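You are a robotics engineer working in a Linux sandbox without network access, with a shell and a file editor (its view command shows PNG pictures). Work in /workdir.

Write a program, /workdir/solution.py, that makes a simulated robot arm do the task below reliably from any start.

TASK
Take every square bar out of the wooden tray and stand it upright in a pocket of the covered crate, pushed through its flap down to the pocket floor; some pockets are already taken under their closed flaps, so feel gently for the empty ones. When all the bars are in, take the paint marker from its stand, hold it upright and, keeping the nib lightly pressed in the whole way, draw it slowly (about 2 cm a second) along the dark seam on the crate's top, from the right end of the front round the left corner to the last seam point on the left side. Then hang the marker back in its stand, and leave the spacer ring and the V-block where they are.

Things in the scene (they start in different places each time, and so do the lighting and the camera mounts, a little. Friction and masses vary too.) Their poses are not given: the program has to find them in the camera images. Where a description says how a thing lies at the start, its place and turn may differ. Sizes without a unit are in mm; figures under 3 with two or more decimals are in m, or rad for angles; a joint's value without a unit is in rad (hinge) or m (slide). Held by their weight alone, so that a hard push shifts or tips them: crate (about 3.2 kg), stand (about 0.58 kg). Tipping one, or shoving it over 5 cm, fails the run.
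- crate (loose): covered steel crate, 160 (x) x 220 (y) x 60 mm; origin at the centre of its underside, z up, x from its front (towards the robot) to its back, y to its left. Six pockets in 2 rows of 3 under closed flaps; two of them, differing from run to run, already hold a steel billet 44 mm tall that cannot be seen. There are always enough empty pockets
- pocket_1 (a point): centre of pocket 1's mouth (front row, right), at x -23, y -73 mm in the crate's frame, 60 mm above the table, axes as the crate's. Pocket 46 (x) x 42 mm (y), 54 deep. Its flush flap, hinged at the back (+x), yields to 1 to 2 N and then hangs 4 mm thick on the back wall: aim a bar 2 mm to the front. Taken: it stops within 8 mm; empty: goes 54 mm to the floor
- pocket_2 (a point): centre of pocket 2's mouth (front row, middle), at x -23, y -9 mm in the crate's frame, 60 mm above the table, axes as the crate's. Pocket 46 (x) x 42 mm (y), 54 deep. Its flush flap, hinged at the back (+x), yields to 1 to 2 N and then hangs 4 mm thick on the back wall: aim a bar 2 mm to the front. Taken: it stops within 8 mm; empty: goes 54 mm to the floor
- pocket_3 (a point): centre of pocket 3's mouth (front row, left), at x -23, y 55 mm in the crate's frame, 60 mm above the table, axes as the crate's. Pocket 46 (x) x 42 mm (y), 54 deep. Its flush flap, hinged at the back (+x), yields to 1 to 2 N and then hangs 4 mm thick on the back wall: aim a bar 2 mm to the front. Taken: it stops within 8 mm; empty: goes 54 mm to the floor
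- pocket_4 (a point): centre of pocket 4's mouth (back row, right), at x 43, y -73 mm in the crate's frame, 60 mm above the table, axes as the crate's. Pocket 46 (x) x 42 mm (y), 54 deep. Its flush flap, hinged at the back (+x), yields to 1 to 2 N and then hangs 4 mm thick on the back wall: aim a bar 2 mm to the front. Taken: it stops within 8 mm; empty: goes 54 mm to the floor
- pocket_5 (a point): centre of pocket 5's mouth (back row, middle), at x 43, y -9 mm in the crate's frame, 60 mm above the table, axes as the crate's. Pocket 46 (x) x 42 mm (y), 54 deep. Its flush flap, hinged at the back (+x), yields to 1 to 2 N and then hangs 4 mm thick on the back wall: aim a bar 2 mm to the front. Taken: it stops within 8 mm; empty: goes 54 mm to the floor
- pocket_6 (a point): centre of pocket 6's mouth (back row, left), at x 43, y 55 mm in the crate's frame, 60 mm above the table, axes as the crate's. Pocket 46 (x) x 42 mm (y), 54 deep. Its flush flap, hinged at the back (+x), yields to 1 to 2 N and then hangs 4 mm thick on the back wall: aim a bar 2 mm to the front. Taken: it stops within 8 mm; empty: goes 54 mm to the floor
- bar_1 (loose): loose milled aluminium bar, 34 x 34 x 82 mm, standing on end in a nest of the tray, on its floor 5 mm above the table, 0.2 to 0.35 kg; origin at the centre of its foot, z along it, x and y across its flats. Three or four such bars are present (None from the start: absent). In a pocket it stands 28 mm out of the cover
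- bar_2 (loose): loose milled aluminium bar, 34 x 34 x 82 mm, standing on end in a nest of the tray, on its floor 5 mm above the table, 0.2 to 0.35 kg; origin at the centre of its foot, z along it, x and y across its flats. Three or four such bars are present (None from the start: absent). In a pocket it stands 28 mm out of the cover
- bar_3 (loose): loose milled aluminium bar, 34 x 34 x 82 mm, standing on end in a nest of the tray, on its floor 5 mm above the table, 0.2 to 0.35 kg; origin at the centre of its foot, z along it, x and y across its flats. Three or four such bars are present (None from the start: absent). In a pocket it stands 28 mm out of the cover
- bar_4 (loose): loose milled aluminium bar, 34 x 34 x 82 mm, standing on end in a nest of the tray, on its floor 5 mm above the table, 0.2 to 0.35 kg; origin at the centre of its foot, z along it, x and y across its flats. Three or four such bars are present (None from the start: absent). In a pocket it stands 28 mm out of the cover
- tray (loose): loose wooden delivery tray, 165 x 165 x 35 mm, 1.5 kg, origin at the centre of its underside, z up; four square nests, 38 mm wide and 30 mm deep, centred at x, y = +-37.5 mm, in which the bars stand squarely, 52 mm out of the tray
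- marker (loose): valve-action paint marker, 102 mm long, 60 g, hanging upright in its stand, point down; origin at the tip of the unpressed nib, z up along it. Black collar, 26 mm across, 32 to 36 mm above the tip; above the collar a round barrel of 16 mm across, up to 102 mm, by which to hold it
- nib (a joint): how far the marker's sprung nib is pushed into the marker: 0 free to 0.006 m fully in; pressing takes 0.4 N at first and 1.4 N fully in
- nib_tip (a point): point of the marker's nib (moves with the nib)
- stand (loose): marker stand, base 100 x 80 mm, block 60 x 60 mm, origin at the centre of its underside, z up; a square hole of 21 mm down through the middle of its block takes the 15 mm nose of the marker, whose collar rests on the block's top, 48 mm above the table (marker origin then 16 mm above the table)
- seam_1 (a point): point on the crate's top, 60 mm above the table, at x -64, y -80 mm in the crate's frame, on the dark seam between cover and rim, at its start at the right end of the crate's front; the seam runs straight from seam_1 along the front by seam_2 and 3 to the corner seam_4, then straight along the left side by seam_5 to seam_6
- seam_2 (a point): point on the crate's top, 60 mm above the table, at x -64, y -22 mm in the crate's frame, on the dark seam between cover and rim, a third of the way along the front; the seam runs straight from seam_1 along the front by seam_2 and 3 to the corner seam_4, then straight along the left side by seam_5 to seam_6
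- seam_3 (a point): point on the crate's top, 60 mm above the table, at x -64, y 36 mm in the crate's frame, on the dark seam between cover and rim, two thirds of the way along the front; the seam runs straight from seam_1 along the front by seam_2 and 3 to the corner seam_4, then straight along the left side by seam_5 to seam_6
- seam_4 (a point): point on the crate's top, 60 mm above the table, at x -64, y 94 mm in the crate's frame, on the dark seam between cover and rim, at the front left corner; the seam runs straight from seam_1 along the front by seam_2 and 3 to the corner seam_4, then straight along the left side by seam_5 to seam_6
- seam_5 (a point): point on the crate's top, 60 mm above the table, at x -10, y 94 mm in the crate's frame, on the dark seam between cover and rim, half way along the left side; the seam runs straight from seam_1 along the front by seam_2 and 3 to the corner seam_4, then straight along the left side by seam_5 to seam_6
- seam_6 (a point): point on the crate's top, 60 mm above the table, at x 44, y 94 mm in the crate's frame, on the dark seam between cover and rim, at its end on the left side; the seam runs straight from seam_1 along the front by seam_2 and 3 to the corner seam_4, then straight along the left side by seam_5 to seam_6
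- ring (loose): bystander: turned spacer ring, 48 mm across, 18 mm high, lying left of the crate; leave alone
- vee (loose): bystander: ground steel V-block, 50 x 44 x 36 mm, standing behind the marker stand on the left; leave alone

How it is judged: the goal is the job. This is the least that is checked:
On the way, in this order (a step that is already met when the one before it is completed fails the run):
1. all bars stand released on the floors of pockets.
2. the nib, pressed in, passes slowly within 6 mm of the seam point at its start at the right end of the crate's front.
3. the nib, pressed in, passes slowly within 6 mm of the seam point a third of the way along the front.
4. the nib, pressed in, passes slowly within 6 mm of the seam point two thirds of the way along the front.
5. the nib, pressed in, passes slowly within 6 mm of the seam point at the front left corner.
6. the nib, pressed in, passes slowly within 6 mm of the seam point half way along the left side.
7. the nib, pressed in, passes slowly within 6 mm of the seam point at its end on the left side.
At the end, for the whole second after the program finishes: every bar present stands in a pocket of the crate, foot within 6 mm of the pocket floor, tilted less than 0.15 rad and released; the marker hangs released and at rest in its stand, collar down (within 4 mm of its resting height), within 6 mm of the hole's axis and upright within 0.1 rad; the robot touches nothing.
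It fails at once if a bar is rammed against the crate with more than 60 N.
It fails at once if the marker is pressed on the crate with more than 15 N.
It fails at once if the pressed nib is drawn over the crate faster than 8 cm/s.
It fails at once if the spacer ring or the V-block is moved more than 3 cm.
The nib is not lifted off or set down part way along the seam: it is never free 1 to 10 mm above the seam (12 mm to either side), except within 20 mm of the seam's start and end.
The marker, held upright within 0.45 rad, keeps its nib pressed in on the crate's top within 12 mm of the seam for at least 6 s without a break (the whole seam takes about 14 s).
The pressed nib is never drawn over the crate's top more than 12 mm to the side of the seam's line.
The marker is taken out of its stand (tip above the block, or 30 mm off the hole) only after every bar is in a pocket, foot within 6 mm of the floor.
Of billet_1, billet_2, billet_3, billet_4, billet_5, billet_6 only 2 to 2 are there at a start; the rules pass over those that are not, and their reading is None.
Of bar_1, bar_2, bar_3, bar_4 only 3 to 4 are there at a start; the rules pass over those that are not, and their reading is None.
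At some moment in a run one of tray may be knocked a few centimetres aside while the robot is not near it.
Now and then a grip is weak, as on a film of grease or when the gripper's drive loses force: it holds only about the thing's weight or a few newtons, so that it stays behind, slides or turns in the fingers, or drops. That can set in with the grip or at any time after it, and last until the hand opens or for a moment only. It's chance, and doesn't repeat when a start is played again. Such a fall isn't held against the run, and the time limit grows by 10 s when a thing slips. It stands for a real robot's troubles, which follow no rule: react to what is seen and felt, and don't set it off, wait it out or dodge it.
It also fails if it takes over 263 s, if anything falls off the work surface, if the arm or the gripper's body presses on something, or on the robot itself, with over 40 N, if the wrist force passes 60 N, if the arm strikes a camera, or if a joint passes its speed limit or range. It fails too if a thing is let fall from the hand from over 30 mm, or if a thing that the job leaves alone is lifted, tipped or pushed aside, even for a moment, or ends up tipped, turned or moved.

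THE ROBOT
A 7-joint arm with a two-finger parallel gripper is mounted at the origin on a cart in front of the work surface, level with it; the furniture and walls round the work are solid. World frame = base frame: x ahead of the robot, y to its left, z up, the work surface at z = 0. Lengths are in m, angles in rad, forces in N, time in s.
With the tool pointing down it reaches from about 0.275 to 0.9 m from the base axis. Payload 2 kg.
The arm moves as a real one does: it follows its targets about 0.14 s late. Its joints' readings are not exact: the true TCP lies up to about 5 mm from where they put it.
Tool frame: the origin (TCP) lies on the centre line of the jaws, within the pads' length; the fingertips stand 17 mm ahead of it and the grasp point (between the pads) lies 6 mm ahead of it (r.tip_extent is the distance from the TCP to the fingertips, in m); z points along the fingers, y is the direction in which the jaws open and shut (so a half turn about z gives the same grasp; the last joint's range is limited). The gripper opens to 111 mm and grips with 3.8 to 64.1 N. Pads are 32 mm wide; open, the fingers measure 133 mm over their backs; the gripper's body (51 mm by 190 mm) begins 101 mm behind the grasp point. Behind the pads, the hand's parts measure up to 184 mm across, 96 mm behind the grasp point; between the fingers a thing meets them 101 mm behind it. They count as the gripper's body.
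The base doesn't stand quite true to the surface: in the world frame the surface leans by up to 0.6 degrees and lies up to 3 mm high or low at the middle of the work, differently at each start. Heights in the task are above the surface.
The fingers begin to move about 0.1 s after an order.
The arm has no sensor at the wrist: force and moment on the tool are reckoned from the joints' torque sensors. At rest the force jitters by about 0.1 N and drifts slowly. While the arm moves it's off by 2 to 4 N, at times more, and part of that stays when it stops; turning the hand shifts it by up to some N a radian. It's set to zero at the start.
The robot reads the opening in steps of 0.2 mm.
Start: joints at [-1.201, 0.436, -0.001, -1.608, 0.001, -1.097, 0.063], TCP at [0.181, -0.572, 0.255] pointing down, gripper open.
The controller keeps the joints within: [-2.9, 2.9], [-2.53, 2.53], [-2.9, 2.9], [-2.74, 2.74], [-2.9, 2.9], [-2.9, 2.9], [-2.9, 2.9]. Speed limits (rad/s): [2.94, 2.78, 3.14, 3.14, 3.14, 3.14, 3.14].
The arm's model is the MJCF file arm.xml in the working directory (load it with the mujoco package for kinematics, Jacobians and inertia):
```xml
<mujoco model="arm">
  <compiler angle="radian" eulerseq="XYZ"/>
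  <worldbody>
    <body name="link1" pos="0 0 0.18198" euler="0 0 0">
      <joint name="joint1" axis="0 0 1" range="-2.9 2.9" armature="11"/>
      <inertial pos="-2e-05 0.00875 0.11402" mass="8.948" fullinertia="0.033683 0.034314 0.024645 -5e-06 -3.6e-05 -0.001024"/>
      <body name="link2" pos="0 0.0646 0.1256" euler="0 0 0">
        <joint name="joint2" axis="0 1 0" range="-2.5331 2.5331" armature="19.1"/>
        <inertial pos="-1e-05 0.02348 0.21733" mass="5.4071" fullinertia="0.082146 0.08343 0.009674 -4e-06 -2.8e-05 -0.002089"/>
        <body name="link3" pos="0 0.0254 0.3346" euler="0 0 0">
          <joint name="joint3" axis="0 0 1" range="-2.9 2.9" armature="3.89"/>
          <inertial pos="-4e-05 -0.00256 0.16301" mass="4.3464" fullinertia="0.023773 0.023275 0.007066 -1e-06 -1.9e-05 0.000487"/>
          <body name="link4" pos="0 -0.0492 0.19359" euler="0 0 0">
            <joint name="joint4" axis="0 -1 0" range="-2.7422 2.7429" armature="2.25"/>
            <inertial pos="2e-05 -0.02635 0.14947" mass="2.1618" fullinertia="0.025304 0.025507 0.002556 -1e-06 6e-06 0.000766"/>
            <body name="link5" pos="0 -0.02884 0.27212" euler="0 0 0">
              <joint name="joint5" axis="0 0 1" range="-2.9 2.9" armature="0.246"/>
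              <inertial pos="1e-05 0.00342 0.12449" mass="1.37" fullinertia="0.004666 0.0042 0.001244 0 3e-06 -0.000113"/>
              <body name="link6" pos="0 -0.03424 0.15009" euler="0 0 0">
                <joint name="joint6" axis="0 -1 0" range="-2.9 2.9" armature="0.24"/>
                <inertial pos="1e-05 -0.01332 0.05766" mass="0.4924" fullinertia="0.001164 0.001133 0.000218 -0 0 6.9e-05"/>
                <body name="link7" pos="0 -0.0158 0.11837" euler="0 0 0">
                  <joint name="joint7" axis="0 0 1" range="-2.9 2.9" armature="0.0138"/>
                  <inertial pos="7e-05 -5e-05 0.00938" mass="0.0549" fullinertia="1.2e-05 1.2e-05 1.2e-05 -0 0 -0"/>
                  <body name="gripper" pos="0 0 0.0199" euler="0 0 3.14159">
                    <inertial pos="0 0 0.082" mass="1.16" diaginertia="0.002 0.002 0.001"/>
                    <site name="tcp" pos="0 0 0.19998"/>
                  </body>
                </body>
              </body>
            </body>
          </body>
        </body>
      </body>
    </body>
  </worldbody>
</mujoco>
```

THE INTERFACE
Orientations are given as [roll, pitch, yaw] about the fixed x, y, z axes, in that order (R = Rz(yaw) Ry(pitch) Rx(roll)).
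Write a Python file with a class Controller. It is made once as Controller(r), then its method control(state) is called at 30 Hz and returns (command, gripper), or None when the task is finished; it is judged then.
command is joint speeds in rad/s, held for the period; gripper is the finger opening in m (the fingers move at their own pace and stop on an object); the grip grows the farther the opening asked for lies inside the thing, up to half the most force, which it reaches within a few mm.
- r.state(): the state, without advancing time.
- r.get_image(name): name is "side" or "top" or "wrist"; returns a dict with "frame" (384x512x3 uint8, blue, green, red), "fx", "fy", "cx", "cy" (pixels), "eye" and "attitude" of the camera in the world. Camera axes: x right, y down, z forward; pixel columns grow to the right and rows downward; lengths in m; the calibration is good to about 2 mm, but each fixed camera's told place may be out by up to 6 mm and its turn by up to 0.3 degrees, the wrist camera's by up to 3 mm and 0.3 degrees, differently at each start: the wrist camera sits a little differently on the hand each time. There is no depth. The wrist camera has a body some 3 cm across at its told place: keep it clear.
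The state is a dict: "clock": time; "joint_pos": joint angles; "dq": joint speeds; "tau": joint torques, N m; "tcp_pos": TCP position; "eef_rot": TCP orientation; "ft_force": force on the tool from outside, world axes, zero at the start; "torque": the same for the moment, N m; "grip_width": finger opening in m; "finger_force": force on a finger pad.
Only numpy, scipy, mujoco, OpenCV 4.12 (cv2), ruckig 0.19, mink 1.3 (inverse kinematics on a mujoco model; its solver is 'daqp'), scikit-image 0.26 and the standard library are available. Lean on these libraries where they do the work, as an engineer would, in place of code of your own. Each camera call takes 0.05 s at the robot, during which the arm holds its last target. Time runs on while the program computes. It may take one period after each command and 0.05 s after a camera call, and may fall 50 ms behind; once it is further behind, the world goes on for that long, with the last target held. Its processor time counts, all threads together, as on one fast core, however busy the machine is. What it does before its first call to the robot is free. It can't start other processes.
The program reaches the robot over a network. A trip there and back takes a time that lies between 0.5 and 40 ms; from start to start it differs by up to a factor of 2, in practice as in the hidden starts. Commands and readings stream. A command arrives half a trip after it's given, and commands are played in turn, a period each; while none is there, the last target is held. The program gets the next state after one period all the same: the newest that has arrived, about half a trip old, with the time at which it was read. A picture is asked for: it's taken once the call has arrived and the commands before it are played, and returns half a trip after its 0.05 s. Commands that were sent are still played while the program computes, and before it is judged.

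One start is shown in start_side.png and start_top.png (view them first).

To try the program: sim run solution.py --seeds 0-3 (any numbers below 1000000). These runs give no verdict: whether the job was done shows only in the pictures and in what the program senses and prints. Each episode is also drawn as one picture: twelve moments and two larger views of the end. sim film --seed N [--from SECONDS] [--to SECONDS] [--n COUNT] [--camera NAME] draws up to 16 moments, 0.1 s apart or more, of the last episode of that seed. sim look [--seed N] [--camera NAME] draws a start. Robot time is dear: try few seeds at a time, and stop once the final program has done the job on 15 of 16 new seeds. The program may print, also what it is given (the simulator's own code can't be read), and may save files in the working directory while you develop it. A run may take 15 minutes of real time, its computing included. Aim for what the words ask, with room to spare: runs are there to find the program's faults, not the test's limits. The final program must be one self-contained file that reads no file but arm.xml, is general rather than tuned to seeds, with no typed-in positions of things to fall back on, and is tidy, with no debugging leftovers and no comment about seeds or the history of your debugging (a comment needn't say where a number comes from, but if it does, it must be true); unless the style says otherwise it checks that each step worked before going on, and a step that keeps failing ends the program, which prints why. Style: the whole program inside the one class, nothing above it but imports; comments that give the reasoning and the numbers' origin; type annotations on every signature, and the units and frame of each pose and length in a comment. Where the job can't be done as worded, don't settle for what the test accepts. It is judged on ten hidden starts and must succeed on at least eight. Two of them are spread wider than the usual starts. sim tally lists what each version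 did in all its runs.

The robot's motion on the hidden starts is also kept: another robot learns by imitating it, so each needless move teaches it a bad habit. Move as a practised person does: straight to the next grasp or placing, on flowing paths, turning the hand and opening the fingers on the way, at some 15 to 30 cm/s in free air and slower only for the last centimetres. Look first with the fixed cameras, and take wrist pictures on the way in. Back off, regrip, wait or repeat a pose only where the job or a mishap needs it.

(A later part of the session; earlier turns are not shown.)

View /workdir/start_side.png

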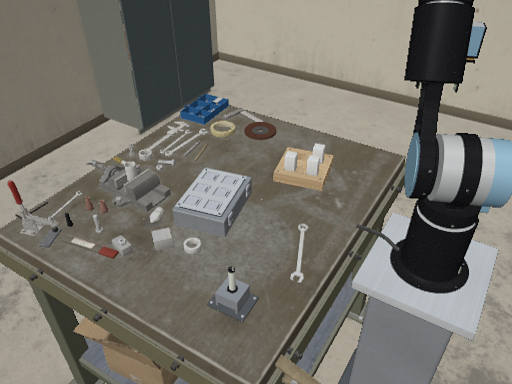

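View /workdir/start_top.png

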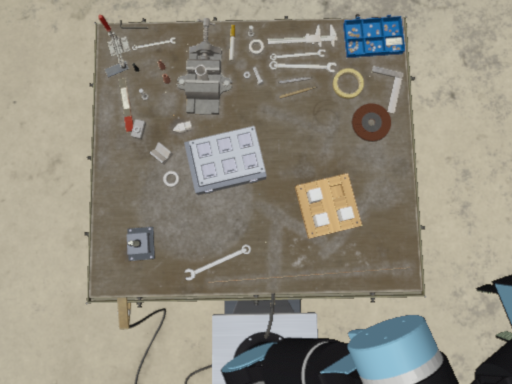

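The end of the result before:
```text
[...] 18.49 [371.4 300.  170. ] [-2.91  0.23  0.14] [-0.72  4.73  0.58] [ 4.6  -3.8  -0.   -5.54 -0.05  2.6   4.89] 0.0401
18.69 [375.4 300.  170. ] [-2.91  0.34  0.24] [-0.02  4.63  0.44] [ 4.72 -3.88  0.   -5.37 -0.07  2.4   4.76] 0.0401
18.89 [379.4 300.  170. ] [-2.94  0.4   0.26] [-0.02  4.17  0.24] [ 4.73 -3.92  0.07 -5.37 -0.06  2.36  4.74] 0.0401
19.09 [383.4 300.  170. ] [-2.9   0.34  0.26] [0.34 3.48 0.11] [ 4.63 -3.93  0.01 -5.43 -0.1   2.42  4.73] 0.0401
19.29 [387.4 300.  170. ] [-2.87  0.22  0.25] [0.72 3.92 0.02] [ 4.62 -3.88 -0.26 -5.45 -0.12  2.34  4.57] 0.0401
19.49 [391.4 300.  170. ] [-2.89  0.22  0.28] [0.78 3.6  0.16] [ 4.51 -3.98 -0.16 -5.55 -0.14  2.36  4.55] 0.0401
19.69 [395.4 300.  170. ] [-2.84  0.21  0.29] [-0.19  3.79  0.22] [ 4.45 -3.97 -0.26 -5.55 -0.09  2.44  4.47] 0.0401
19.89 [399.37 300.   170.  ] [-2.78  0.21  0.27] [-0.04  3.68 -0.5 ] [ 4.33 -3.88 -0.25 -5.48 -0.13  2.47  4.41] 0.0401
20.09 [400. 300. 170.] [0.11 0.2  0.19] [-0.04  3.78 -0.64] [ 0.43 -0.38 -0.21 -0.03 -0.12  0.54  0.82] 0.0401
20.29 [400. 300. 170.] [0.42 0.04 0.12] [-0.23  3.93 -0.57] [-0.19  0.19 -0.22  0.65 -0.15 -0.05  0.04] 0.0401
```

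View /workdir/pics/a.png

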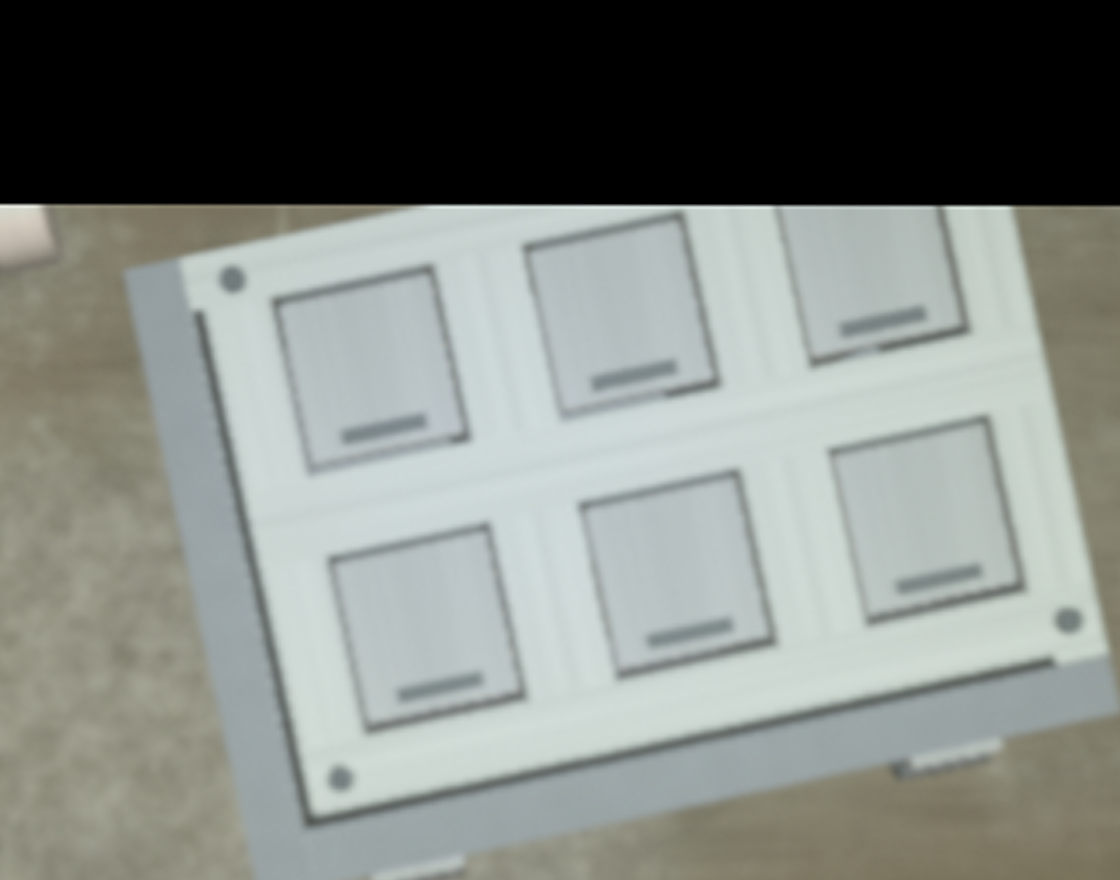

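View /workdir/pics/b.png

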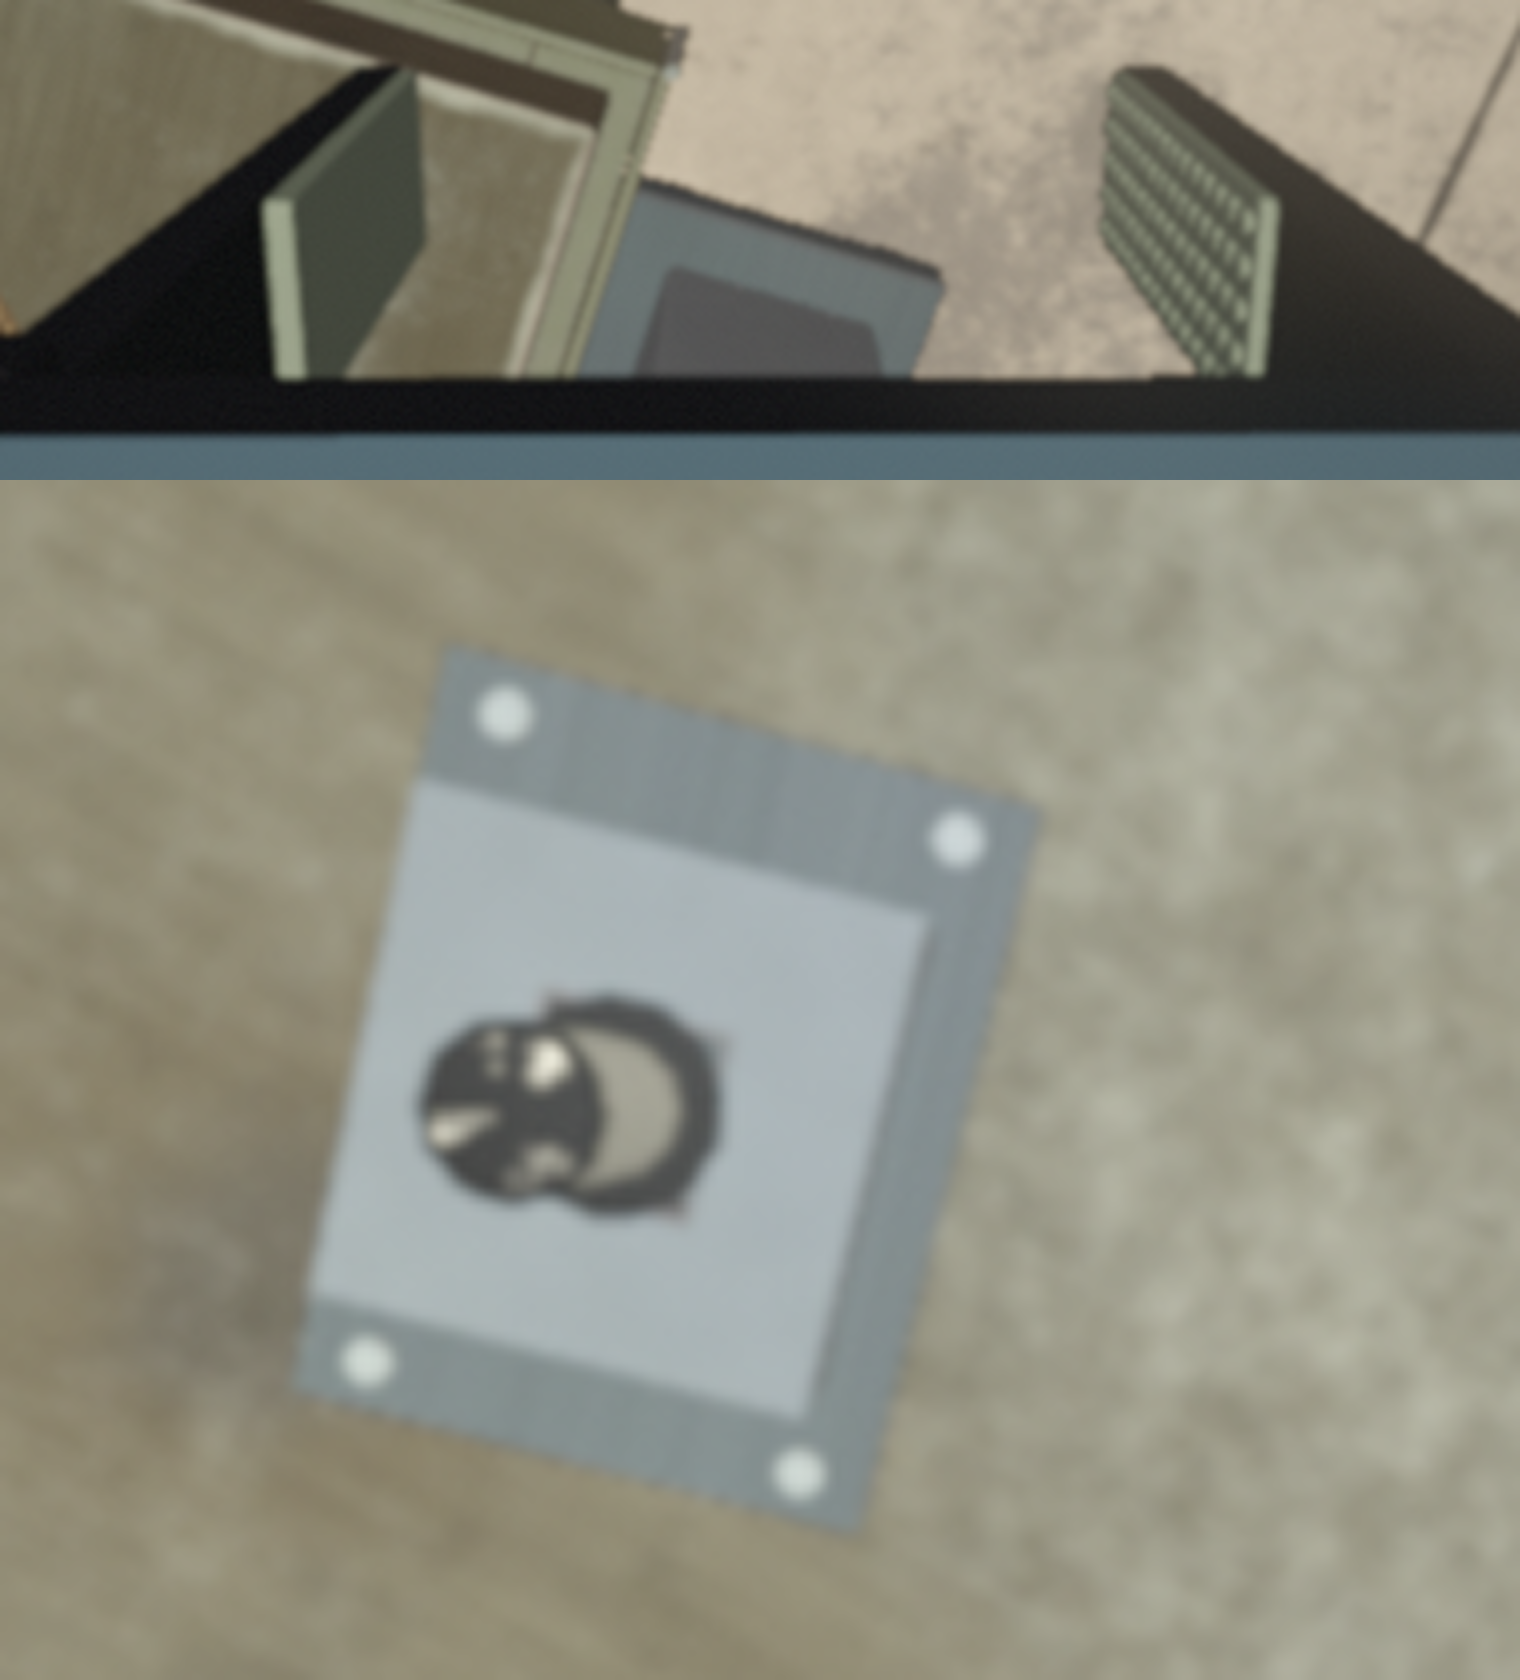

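```bash
cd /workdir; cat > dev/proto.py <<'E'
import pickle,cv2,numpy as np,sys,time,glob
from scipy.spatial.transform import Rotation as Ro
np.set_printoptions(precision=2,suppress=True,linewidth=200)
def pose(p,rpy=(0,0,0)):
    T=np.eye(4);T[:3,:3]=Ro.from_euler('xyz',rpy).as_matrix();T[:3,3]=p;return T
def view(im): return dict(img=im['frame'].astype('f4'),f=np.array([im['fx'],im['fy']]),c=np.array([im['cx'],im['cy']]),cam=pose(im['eye'],im['attitude']))
def proj(v,T,P):
    M=np.linalg.inv(v['cam'])@T;c=P@M[:3,:3].T+M[:3,3];return c[...,:2]/c[...,2:]*v['f']+v['c']
def line(a,b,kind,step=4):
    a,b=np.array(a,float),np.array(b,float);L=np.linalg.norm(b-a);n=max(2,int(L/step));s=(np.arange(n)+.5)/n*(L-4)+2
    t=(b-a)/L;return np.c_[(a+s[:,None]*t)/1e3,np.tile(t,(n,1)),np.full(n,kind)]
def rect(x,y,z,a,b,kind,step=4):
    c=[(x-a/2,y-b/2,z),(x+a/2,y-b/2,z),(x+a/2,y+b/2,z),(x-a/2,y+b/2,z)]
    return np.vstack([line(c[i],c[(i+1)%4],kind,step) for i in range(4)])
def fit(v,m,T0,sig,reach=(8,4,2,2),maxrow=200,draw=None):
    g=cv2.GaussianBlur(v['img'][...,0],(0,0),.6);x=np.zeros(6)
    mk=lambda x:T0@pose(x[:3],x[3:])
    for R in reach:
        T=mk(x);p=proj(v,T,m[:,:3]);t=proj(v,T,m[:,:3]+1e-3*m[:,3:6])-p;t/=np.linalg.norm(t,axis=1)[:,None];n=np.c_[t[:,1],-t[:,0]]
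        s=np.arange(-R-2,R+2.01,.5);q=(p[:,None]+s[None,:,None]*n[:,None]).astype('f4')
        pr=cv2.remap(g,q[...,0],q[...,1],cv2.INTER_CUBIC)
        d=pr[:,6:-2]-pr[:,2:-6];rd=(pr[:,8:]+pr[:,:-8])/2-pr[:,4:-4]-np.abs(pr[:,8:]-pr[:,:-8])*.0
        k=m[:,6:7];r=np.where(k==0,rd,np.where(k==2,abs(d),k*d));s=s[4:-4]
        i=r.argmax(1).clip(1,len(s)-2);j=np.arange(len(m));a,b,c=r[j,i-1],r[j,i],r[j,i+1]
        e=s[i]+.25*(a-c)/np.minimum(a-2*b+c,-1e-6)
        vis=(p[:,0]>5)&(p[:,0]<506)&(p[:,1]>5)&(p[:,1]<maxrow);ok=vis&(b>4)&(b>=a)&(b>=c)
        J=np.stack([((proj(v,mk(x+1e-5*u),m[:,:3])-p)*n).sum(1)/1e-5 for u in np.eye(6)],1)
        dx=np.zeros(6)
        for it in range(5):
            rr=e-J@dx;w=ok/(1+(rr/max(.4,R/2**(it+1)))**2)/.5**2
            H=J.T@(J*w[:,None])+np.diag(1/sig**2);dx=np.linalg.solve(H,J.T@(w*e)-x/sig**2)
        x+=dx
    rr=e-J@dx
    return mk(x),rr,ok,p,n
def show(T): return np.r_[T[:3,3]*1e3,Ro.from_matrix(T[:3,:3]).as_euler('xyz',degrees=True)]
def ortho(v,T,hx,hy,s):
    X,Y=np.meshgrid(np.arange(hx,-hx,-s),np.arange(hy,-hy,-s),indexing='ij');q=proj(v,T,np.stack([X,Y,0*X],-1)).astype('f4')
    return cv2.remap(v['img'],q[...,0],q[...,1],cv2.INTER_CUBIC).clip(0,255).astype('u1')
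if __name__=='__main__':
    log,ims=pickle.load(open('data/fly.pkl','rb'));w=[view(i) for i in ims if i['name']=='wrist']
    parts={'seamf':line((-64,-80,0),(-64,94,0),0),'seaml':line((-64,94,0),(44,94,0),0)}
    for nm,(a,b) in dict(front=((-22.5,-20,0),(-22.5,20,0)),back=((22.5,-20,0),(22.5,20,0)),right=((-22,-20.5,0),(22,-20.5,0)),left=((-22,20.5,0),(22,20.5,0)),handle=((-15,-10,0),(-15,10,0))).items():
        parts[nm]=np.vstack([line(np.add(a,(x,y,0)),np.add(b,(x,y,0)),0) for x in(-23,43) for y in (-73,-9,55)])
    m=np.vstack(list(parts.values()));lab=np.concatenate([[k]*len(p) for k,p in parts.items()])
    T0=pose((.652,.069,.06),(0,0,.215))
    for k in (8,9,10,11,12,13):
        T,*_=fit(w[k],m,T0,np.array([.02,.02,.001,.001,.001,.1]),(10,6,3),maxrow=200)
        T,rr,ok,p,n=fit(w[k],m,T,np.array([.02,.02,.02,.03,.03,.1]),maxrow=200)
        print(k,show(T),ok.sum(),np.median(abs(rr[ok])).round(2),{l:round(float(np.median(rr[ok&(lab==l)])),2) for l in parts if (ok&(lab==l)).any()})
        if k==10: cv2.imwrite('pics/a.png',ortho(w[k],T,.1,.125,.0002))
    print('stand')
    sm=np.vstack([rect(0,0,48,60,60,1)])
    for k in (14,15,16,17,18,19):
        T=pose((.385,.372,0),(0,0,.24))
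        T,rr,ok,p,n=fit(w[k],sm,T,np.array([.02,.02,.001,.001,.001,.1]),(10,6,3),maxrow=220)
        T,rr,ok,p,n=fit(w[k],sm,T,np.array([.02,.02,.01,.001,.001,.1]),maxrow=220)
        print(k,show(T),ok.sum(),np.median(abs(rr[ok])).round(2))
        if k==18: o=ortho(w[k],T@pose((0,0,.008)),.06,.06,.0002)
    print('fingers')
    D=[pickle.load(open(f,'rb')) for f in sorted(glob.glob('data/g_*'))]
    out=[]
    for d in D:
        v=view(d['wrist']);H=pose(d['state']['tcp_pos'],d['state']['eef_rot']);y=55.5
        parts=[line((-16,s*y,17),(16,s*y,17),2,2) for s in(1,-1)]+[line((-16,s*y,17),(-16,s*y,0),2,2) for s in(1,-1)]+[line((16,s*y,17),(16,s*(y+9),17),2,1) for s in(1,-1)]
        fm=np.vstack(parts)
        T,rr,ok,p,n=fit(v,fm,H,np.array([.003,.003,.003,1e-5,1e-5,.003]),(6,4,2),maxrow=280)
        print(show(np.linalg.inv(H)@T),ok.mean(),np.array([np.median(a) for a in np.split(rr,np.cumsum([len(a) for a in parts])[:-1])]))
        im=cv2.resize(d['wrist']['frame'],None,fx=4,fy=4,interpolation=cv2.INTER_CUBIC)
        for a in p: cv2.circle(im,tuple(((a+.5)*4).astype(int)),1,(0,0,255),-1)
        out.append(im[780:1180,440:1680])
    cv2.imwrite('pics/b.png',np.vstack(out[:3]+[cv2.copyMakeBorder(o,0,0,0,1240-o.shape[1],0)]))
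E
python dev/proto.py
```

View /workdir/pics/a.png

View /workdir/pics/b.png

```text
8 [658.22  63.15  59.55   2.02   1.64  12.52] 203 0.23 {'seamf': -0.05, 'seaml': 0.19, 'front': -1.51, 'back': 0.26, 'right': 0.91, 'left': -0.64, 'handle': -0.09}
9 [657.07  64.33  59.43   0.3    0.36  12.25] 293 0.26 {'seamf': 0.06, 'seaml': 0.15, 'front': -1.32, 'back': 0.57, 'right': 0.17, 'left': -1.05, 'handle': -0.2}
10 [656.8   64.44  59.05   0.29   0.33  12.24] 315 0.28 {'seamf': 0.06, 'seaml': 0.19, 'front': -1.35, 'back': 0.45, 'right': 0.15, 'left': -1.03, 'handle': -0.28}
11 [657.06  63.41  60.96   1.54  -0.05  11.97] 246 0.28 {'seamf': -0.05, 'seaml': 0.1, 'front': -1.55, 'back': 0.98, 'right': 1.04, 'left': -0.24, 'handle': -0.14}
12 [655.26  61.08  64.74  -0.76   2.76  11.67] 92 0.13 {'seamf': -0.05, 'seaml': 0.1, 'front': -1.44, 'back': 0.11, 'left': -0.18, 'handle': 0.03}
13 [654.29  61.61  64.37  -0.84   2.29  11.56] 77 0.08 {'seamf': -0.06, 'seaml': 0.05, 'front': -1.55, 'back': 0.08, 'right': 1.3, 'left': -0.08, 'handle': -0.17}
stand
14 [392.1  374.06   6.1    0.     0.01  13.83] 58 0.06
15 [390.18 374.74   3.67  -0.     0.    14.03] 60 0.07
16 [390.19 374.83   3.84  -0.     0.    14.03] 60 0.06
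17 [390.57 374.34   2.97   0.     0.    13.87] 60 0.1
18 [391.56 374.41   4.51   0.     0.    13.79] 60 0.05
19 [391.93 374.54   4.81   0.01   0.01  13.8 ] 58 0.05
fingers
[-2.42  1.08 -0.85 -0.   -0.    0.14] 0.7575757575757576 [-0.04 -0.01  2.28 -2.04 -0.07 -0.07]
[-1.61 -1.64 -1.43  0.   -0.   -0.05] 0.7727272727272727 [     -0.01      -0.   1753470.95      -1.94       0.02       0.17]
[-0.21  0.48 -2.54  0.    0.   -0.04] 0.7424242424242424 [-0.08 -0.01  3.29 -1.86 -0.    0.1 ]
[-1.74  1.22 -2.02  0.   -0.   -0.17] 0.8181818181818182 [-0.07 -0.02  2.1  -1.69  0.02  0.32]
[ 0.51  0.53  0.98 -0.   -0.    0.12] 0.8333333333333334 [-0.01 -0.1   4.46 -1.4  -0.04  0.14]
[ 1.68  1.2  -0.3   0.   -0.   -0.14] 0.696969696969697 [-0.04  0.    2.47 -2.96  0.03  1.15]
```

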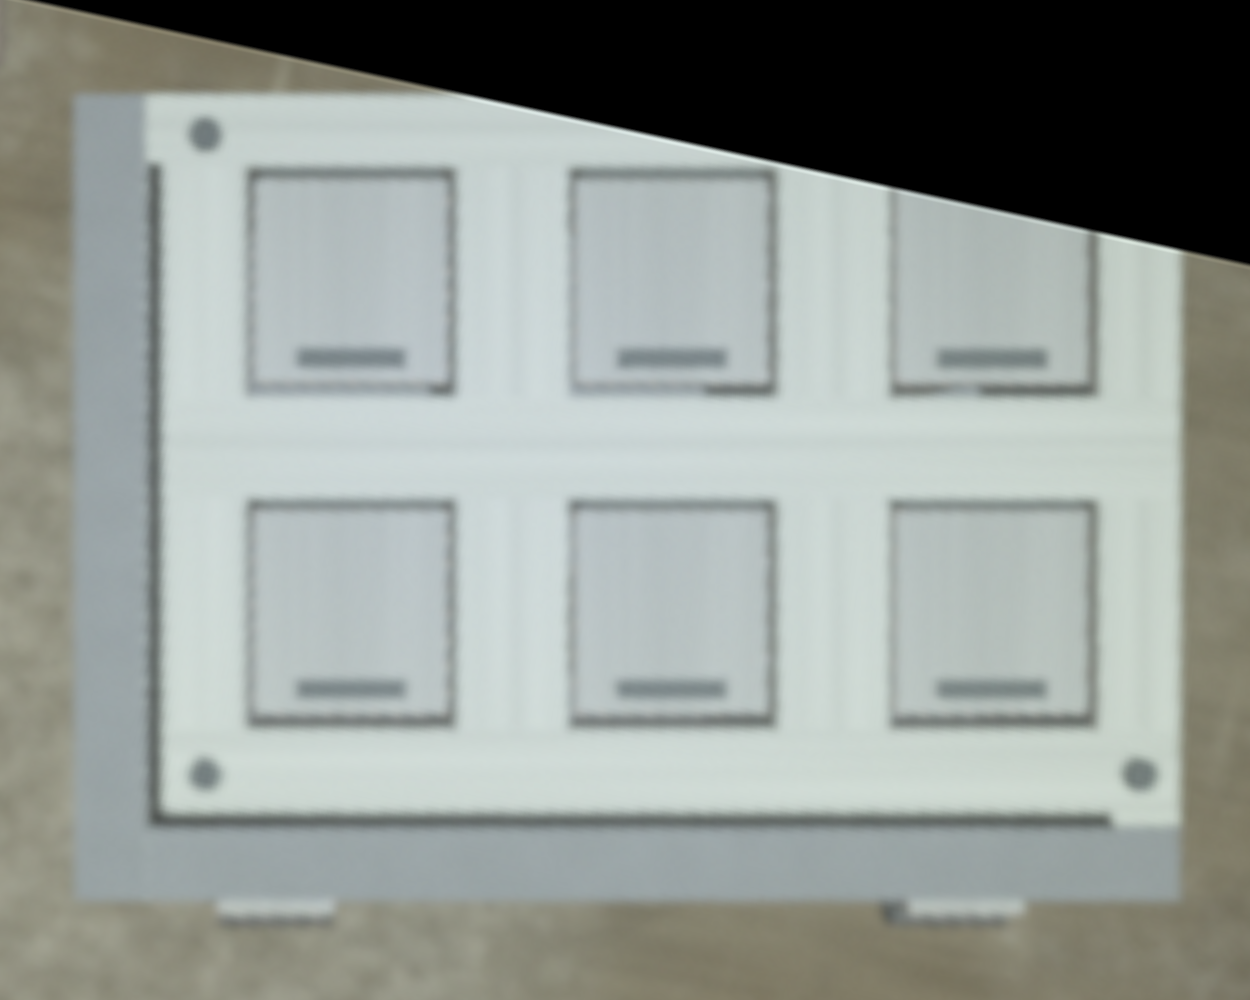

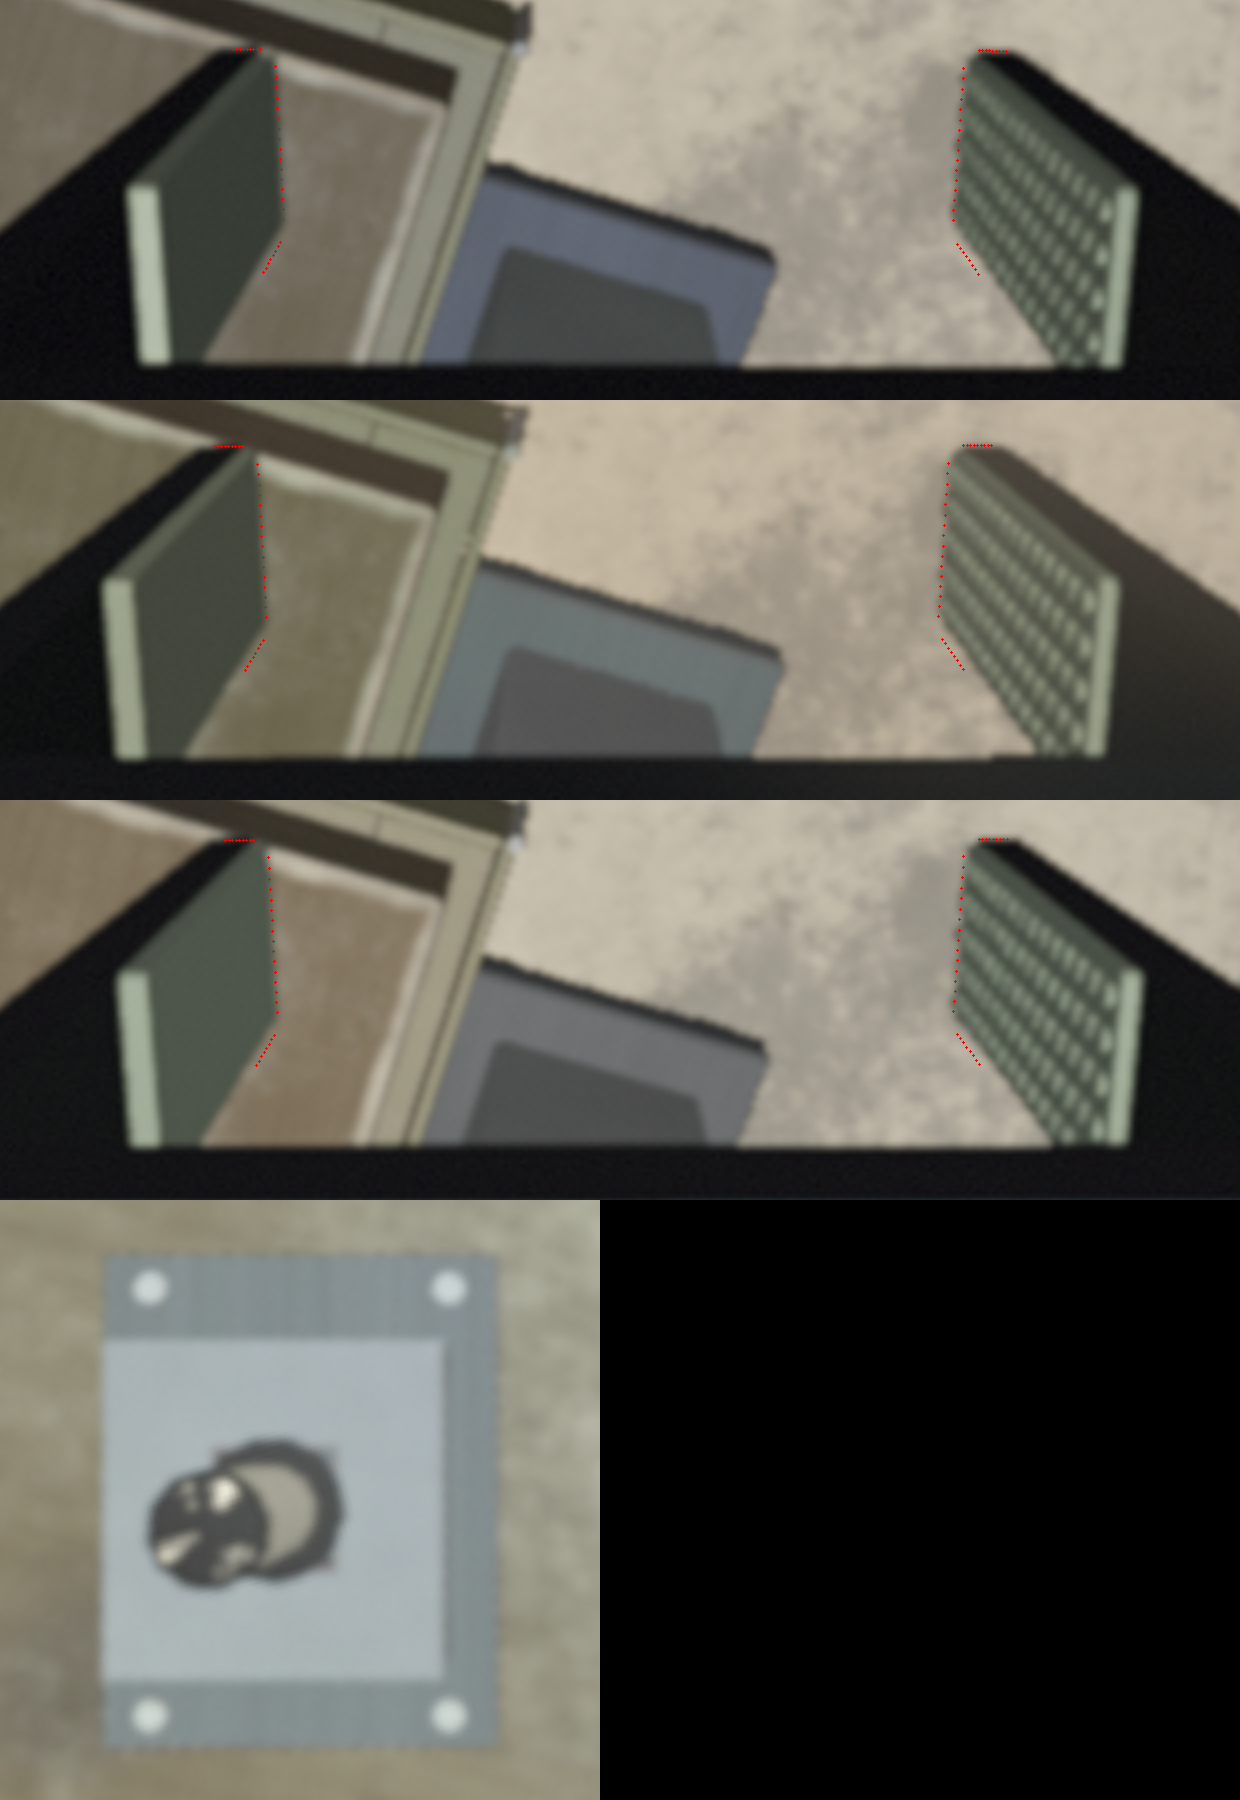

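```bash
cd /workdir; cat > dev/p2.py <<'E'
import sys;sys.path.insert(0,'dev')
from proto import *
log,ims=pickle.load(open('data/fly.pkl','rb'))
for gam in (1,1.6,2.2):
    print('gamma',gam)
    w=[view(i) for i in ims if i['name']=='wrist']
    for v in w: v['img']=255*(v['img']/255)**gam
    off=dict(front=-21.5,back=21.7,right=-20.3,left=20.3,handle=-15,seamf=-64,seaml=94,oF=-80,oB=80,oR=-110,oL=110)
    for it in range(6):
        o=off
        parts={'seamf':line((o['seamf'],-80,0),(o['seamf'],94,0),0),'seaml':line((44,o['seaml'],0),(-64,o['seaml'],0),0),
         'oF':line((o['oF'],-110,0),(o['oF'],110,0),2),'oB':line((o['oB'],-110,0),(o['oB'],110,0),2),'oR':line((80,o['oR'],0),(-80,o['oR'],0),2),'oL':line((80,o['oL'],0),(-80,o['oL'],0),2)}
        for nm in ('front','back','handle','left','right'):
            a,b=((o[nm],-19,0),(o[nm],19,0)) if nm in('front','back') else ((o[nm],-10,0),(o[nm],10,0)) if nm=='handle' else ((20,o[nm],0),(-20,o[nm],0))
            parts[nm]=np.vstack([line(np.add(a,(x,y,0)),np.add(b,(x,y,0)),0) for x in(-23,43) for y in (-73,-9,55)])
        m=np.vstack(list(parts.values()));lab=np.concatenate([[k]*len(p) for k,p in parts.items()])
        T0=pose((.657,.064,.06),(0,0,.213));acc={l:[] for l in parts}
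        for k in (8,9,10,11,12,13):
            T,*_=fit(w[k],m,T0,np.array([.02,.02,.001,.001,.001,.1]),(3,3),maxrow=200)
            T,rr,ok,p,n=fit(w[k],m,T,np.array([.02,.02,.02,.03,.03,.1]),(2,2,2),maxrow=200)
            sg=((proj(w[k],T,m[:,:3]+1e-3*np.c_[m[:,4],-m[:,3],0*m[:,0]])-p)*n).sum(1)
            for l in parts: acc[l]+=list((rr/sg)[ok&(lab==l)])
            if it==5: print(k,show(T),ok.sum(),np.median(abs(rr[ok])).round(2))
        for l in parts: off[l]+=float(np.median(acc[l]))
    print({k:round(v,2) for k,v in off.items()})
    sm=np.vstack([rect(0,0,48,60,60,1)])
    for k in (14,15,16,17,18,19):
        T=pose((.390,.374,0),(0,0,.24))
        T,rr,ok,p,n=fit(w[k],sm,T,np.array([.02,.02,.01,.001,.001,.1]),(3,2,2),maxrow=220)
        print(k,show(T),ok.sum(),np.median(abs(rr[ok])).round(2))
E
python dev/p2.py
```

```text
gamma 1
8 [658.35  63.14  61.55   0.77   0.22  12.24] 323 0.11
9 [657.24  64.07  61.09   0.73   0.29  12.21] 403 0.07
10 [657.08  64.36  60.87   0.64   0.33  12.21] 442 0.07
11 [657.15  63.63  60.72   0.62   0.28  12.13] 375 0.07
12 [656.37  61.2   61.38   0.36   0.29  12.15] 156 0.08
13 [655.78  61.66  61.04   0.27   0.21  12.2 ] 140 0.1
{'front': -21.29, 'back': 21.59, 'right': -19.79, 'left': 20.08, 'handle': -15.14, 'seamf': -64.09, 'seaml': 94.07, 'oF': -80.15, 'oB': 80.41, 'oR': -110.39, 'oL': 110.27}
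14 [392.11 374.06   6.11  -0.     0.    13.82] 58 0.06
15 [390.17 374.75   3.63   0.     0.    14.01] 60 0.07
16 [390.2  374.83   3.85   0.     0.    14.04] 60 0.06
17 [390.57 374.34   2.97   0.     0.    13.89] 60 0.1
18 [391.56 374.41   4.48  -0.     0.    13.78] 60 0.05
19 [391.92 374.54   4.77   0.     0.    13.8 ] 58 0.05
gamma 1.6
8 [658.38  63.16  61.5    0.77   0.19  12.23] 323 0.11
9 [657.26  64.08  61.01   0.73   0.29  12.21] 403 0.07
10 [657.1   64.36  60.79   0.64   0.33  12.21] 442 0.07
11 [657.16  63.63  60.68   0.61   0.26  12.14] 375 0.07
12 [656.44  61.16  61.15   0.4    0.26  12.17] 157 0.06
13 [655.92  61.58  60.6    0.38   0.13  12.22] 140 0.09
{'front': -21.33, 'back': 21.6, 'right': -19.82, 'left': 20.09, 'handle': -15.14, 'seamf': -64.07, 'seaml': 94.05, 'oF': -80.12, 'oB': 80.32, 'oR': -110.3, 'oL': 110.21}
14 [391.89 374.13   5.25  -0.     0.    13.85] 58 0.05
15 [390.12 374.69   2.98   0.     0.    14.02] 60 0.08
16 [390.15 374.77   3.15   0.     0.    14.03] 60 0.06
17 [390.53 374.29   2.48   0.     0.    13.9 ] 60 0.1
18 [391.54 374.45   3.98  -0.     0.    13.8 ] 60 0.05
19 [391.8  374.59   4.18   0.     0.    13.82] 58 0.04
gamma 2.2
8 [658.41  63.2   61.41   0.77   0.25  12.24] 323 0.11
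9 [657.29  64.09  60.96   0.75   0.3   12.21] 403 0.06
10 [657.12  64.37  60.71   0.64   0.34  12.22] 442 0.06
11 [657.17  63.64  60.58   0.6    0.29  12.15] 375 0.08
12 [656.5   61.13  61.04   0.41   0.3   12.17] 157 0.06
13 [656.05  61.52  60.22   0.48   0.11  12.23] 140 0.07
{'front': -21.37, 'back': 21.6, 'right': -19.86, 'left': 20.08, 'handle': -15.18, 'seamf': -64.06, 'seaml': 94.0, 'oF': -80.09, 'oB': 80.24, 'oR': -110.25, 'oL': 110.14}
14 [391.69 374.2    4.4   -0.     0.    13.86] 58 0.06
15 [390.07 374.62   2.26   0.     0.    13.97] 60 0.07
16 [390.1  374.7    2.44   0.     0.    14.03] 60 0.07
17 [390.5  374.24   2.04   0.     0.    13.92] 60 0.1
18 [391.5  374.49   3.49  -0.     0.    13.82] 60 0.06
19 [391.66 374.66   3.54  -0.     0.    13.83] 58 0.05
```

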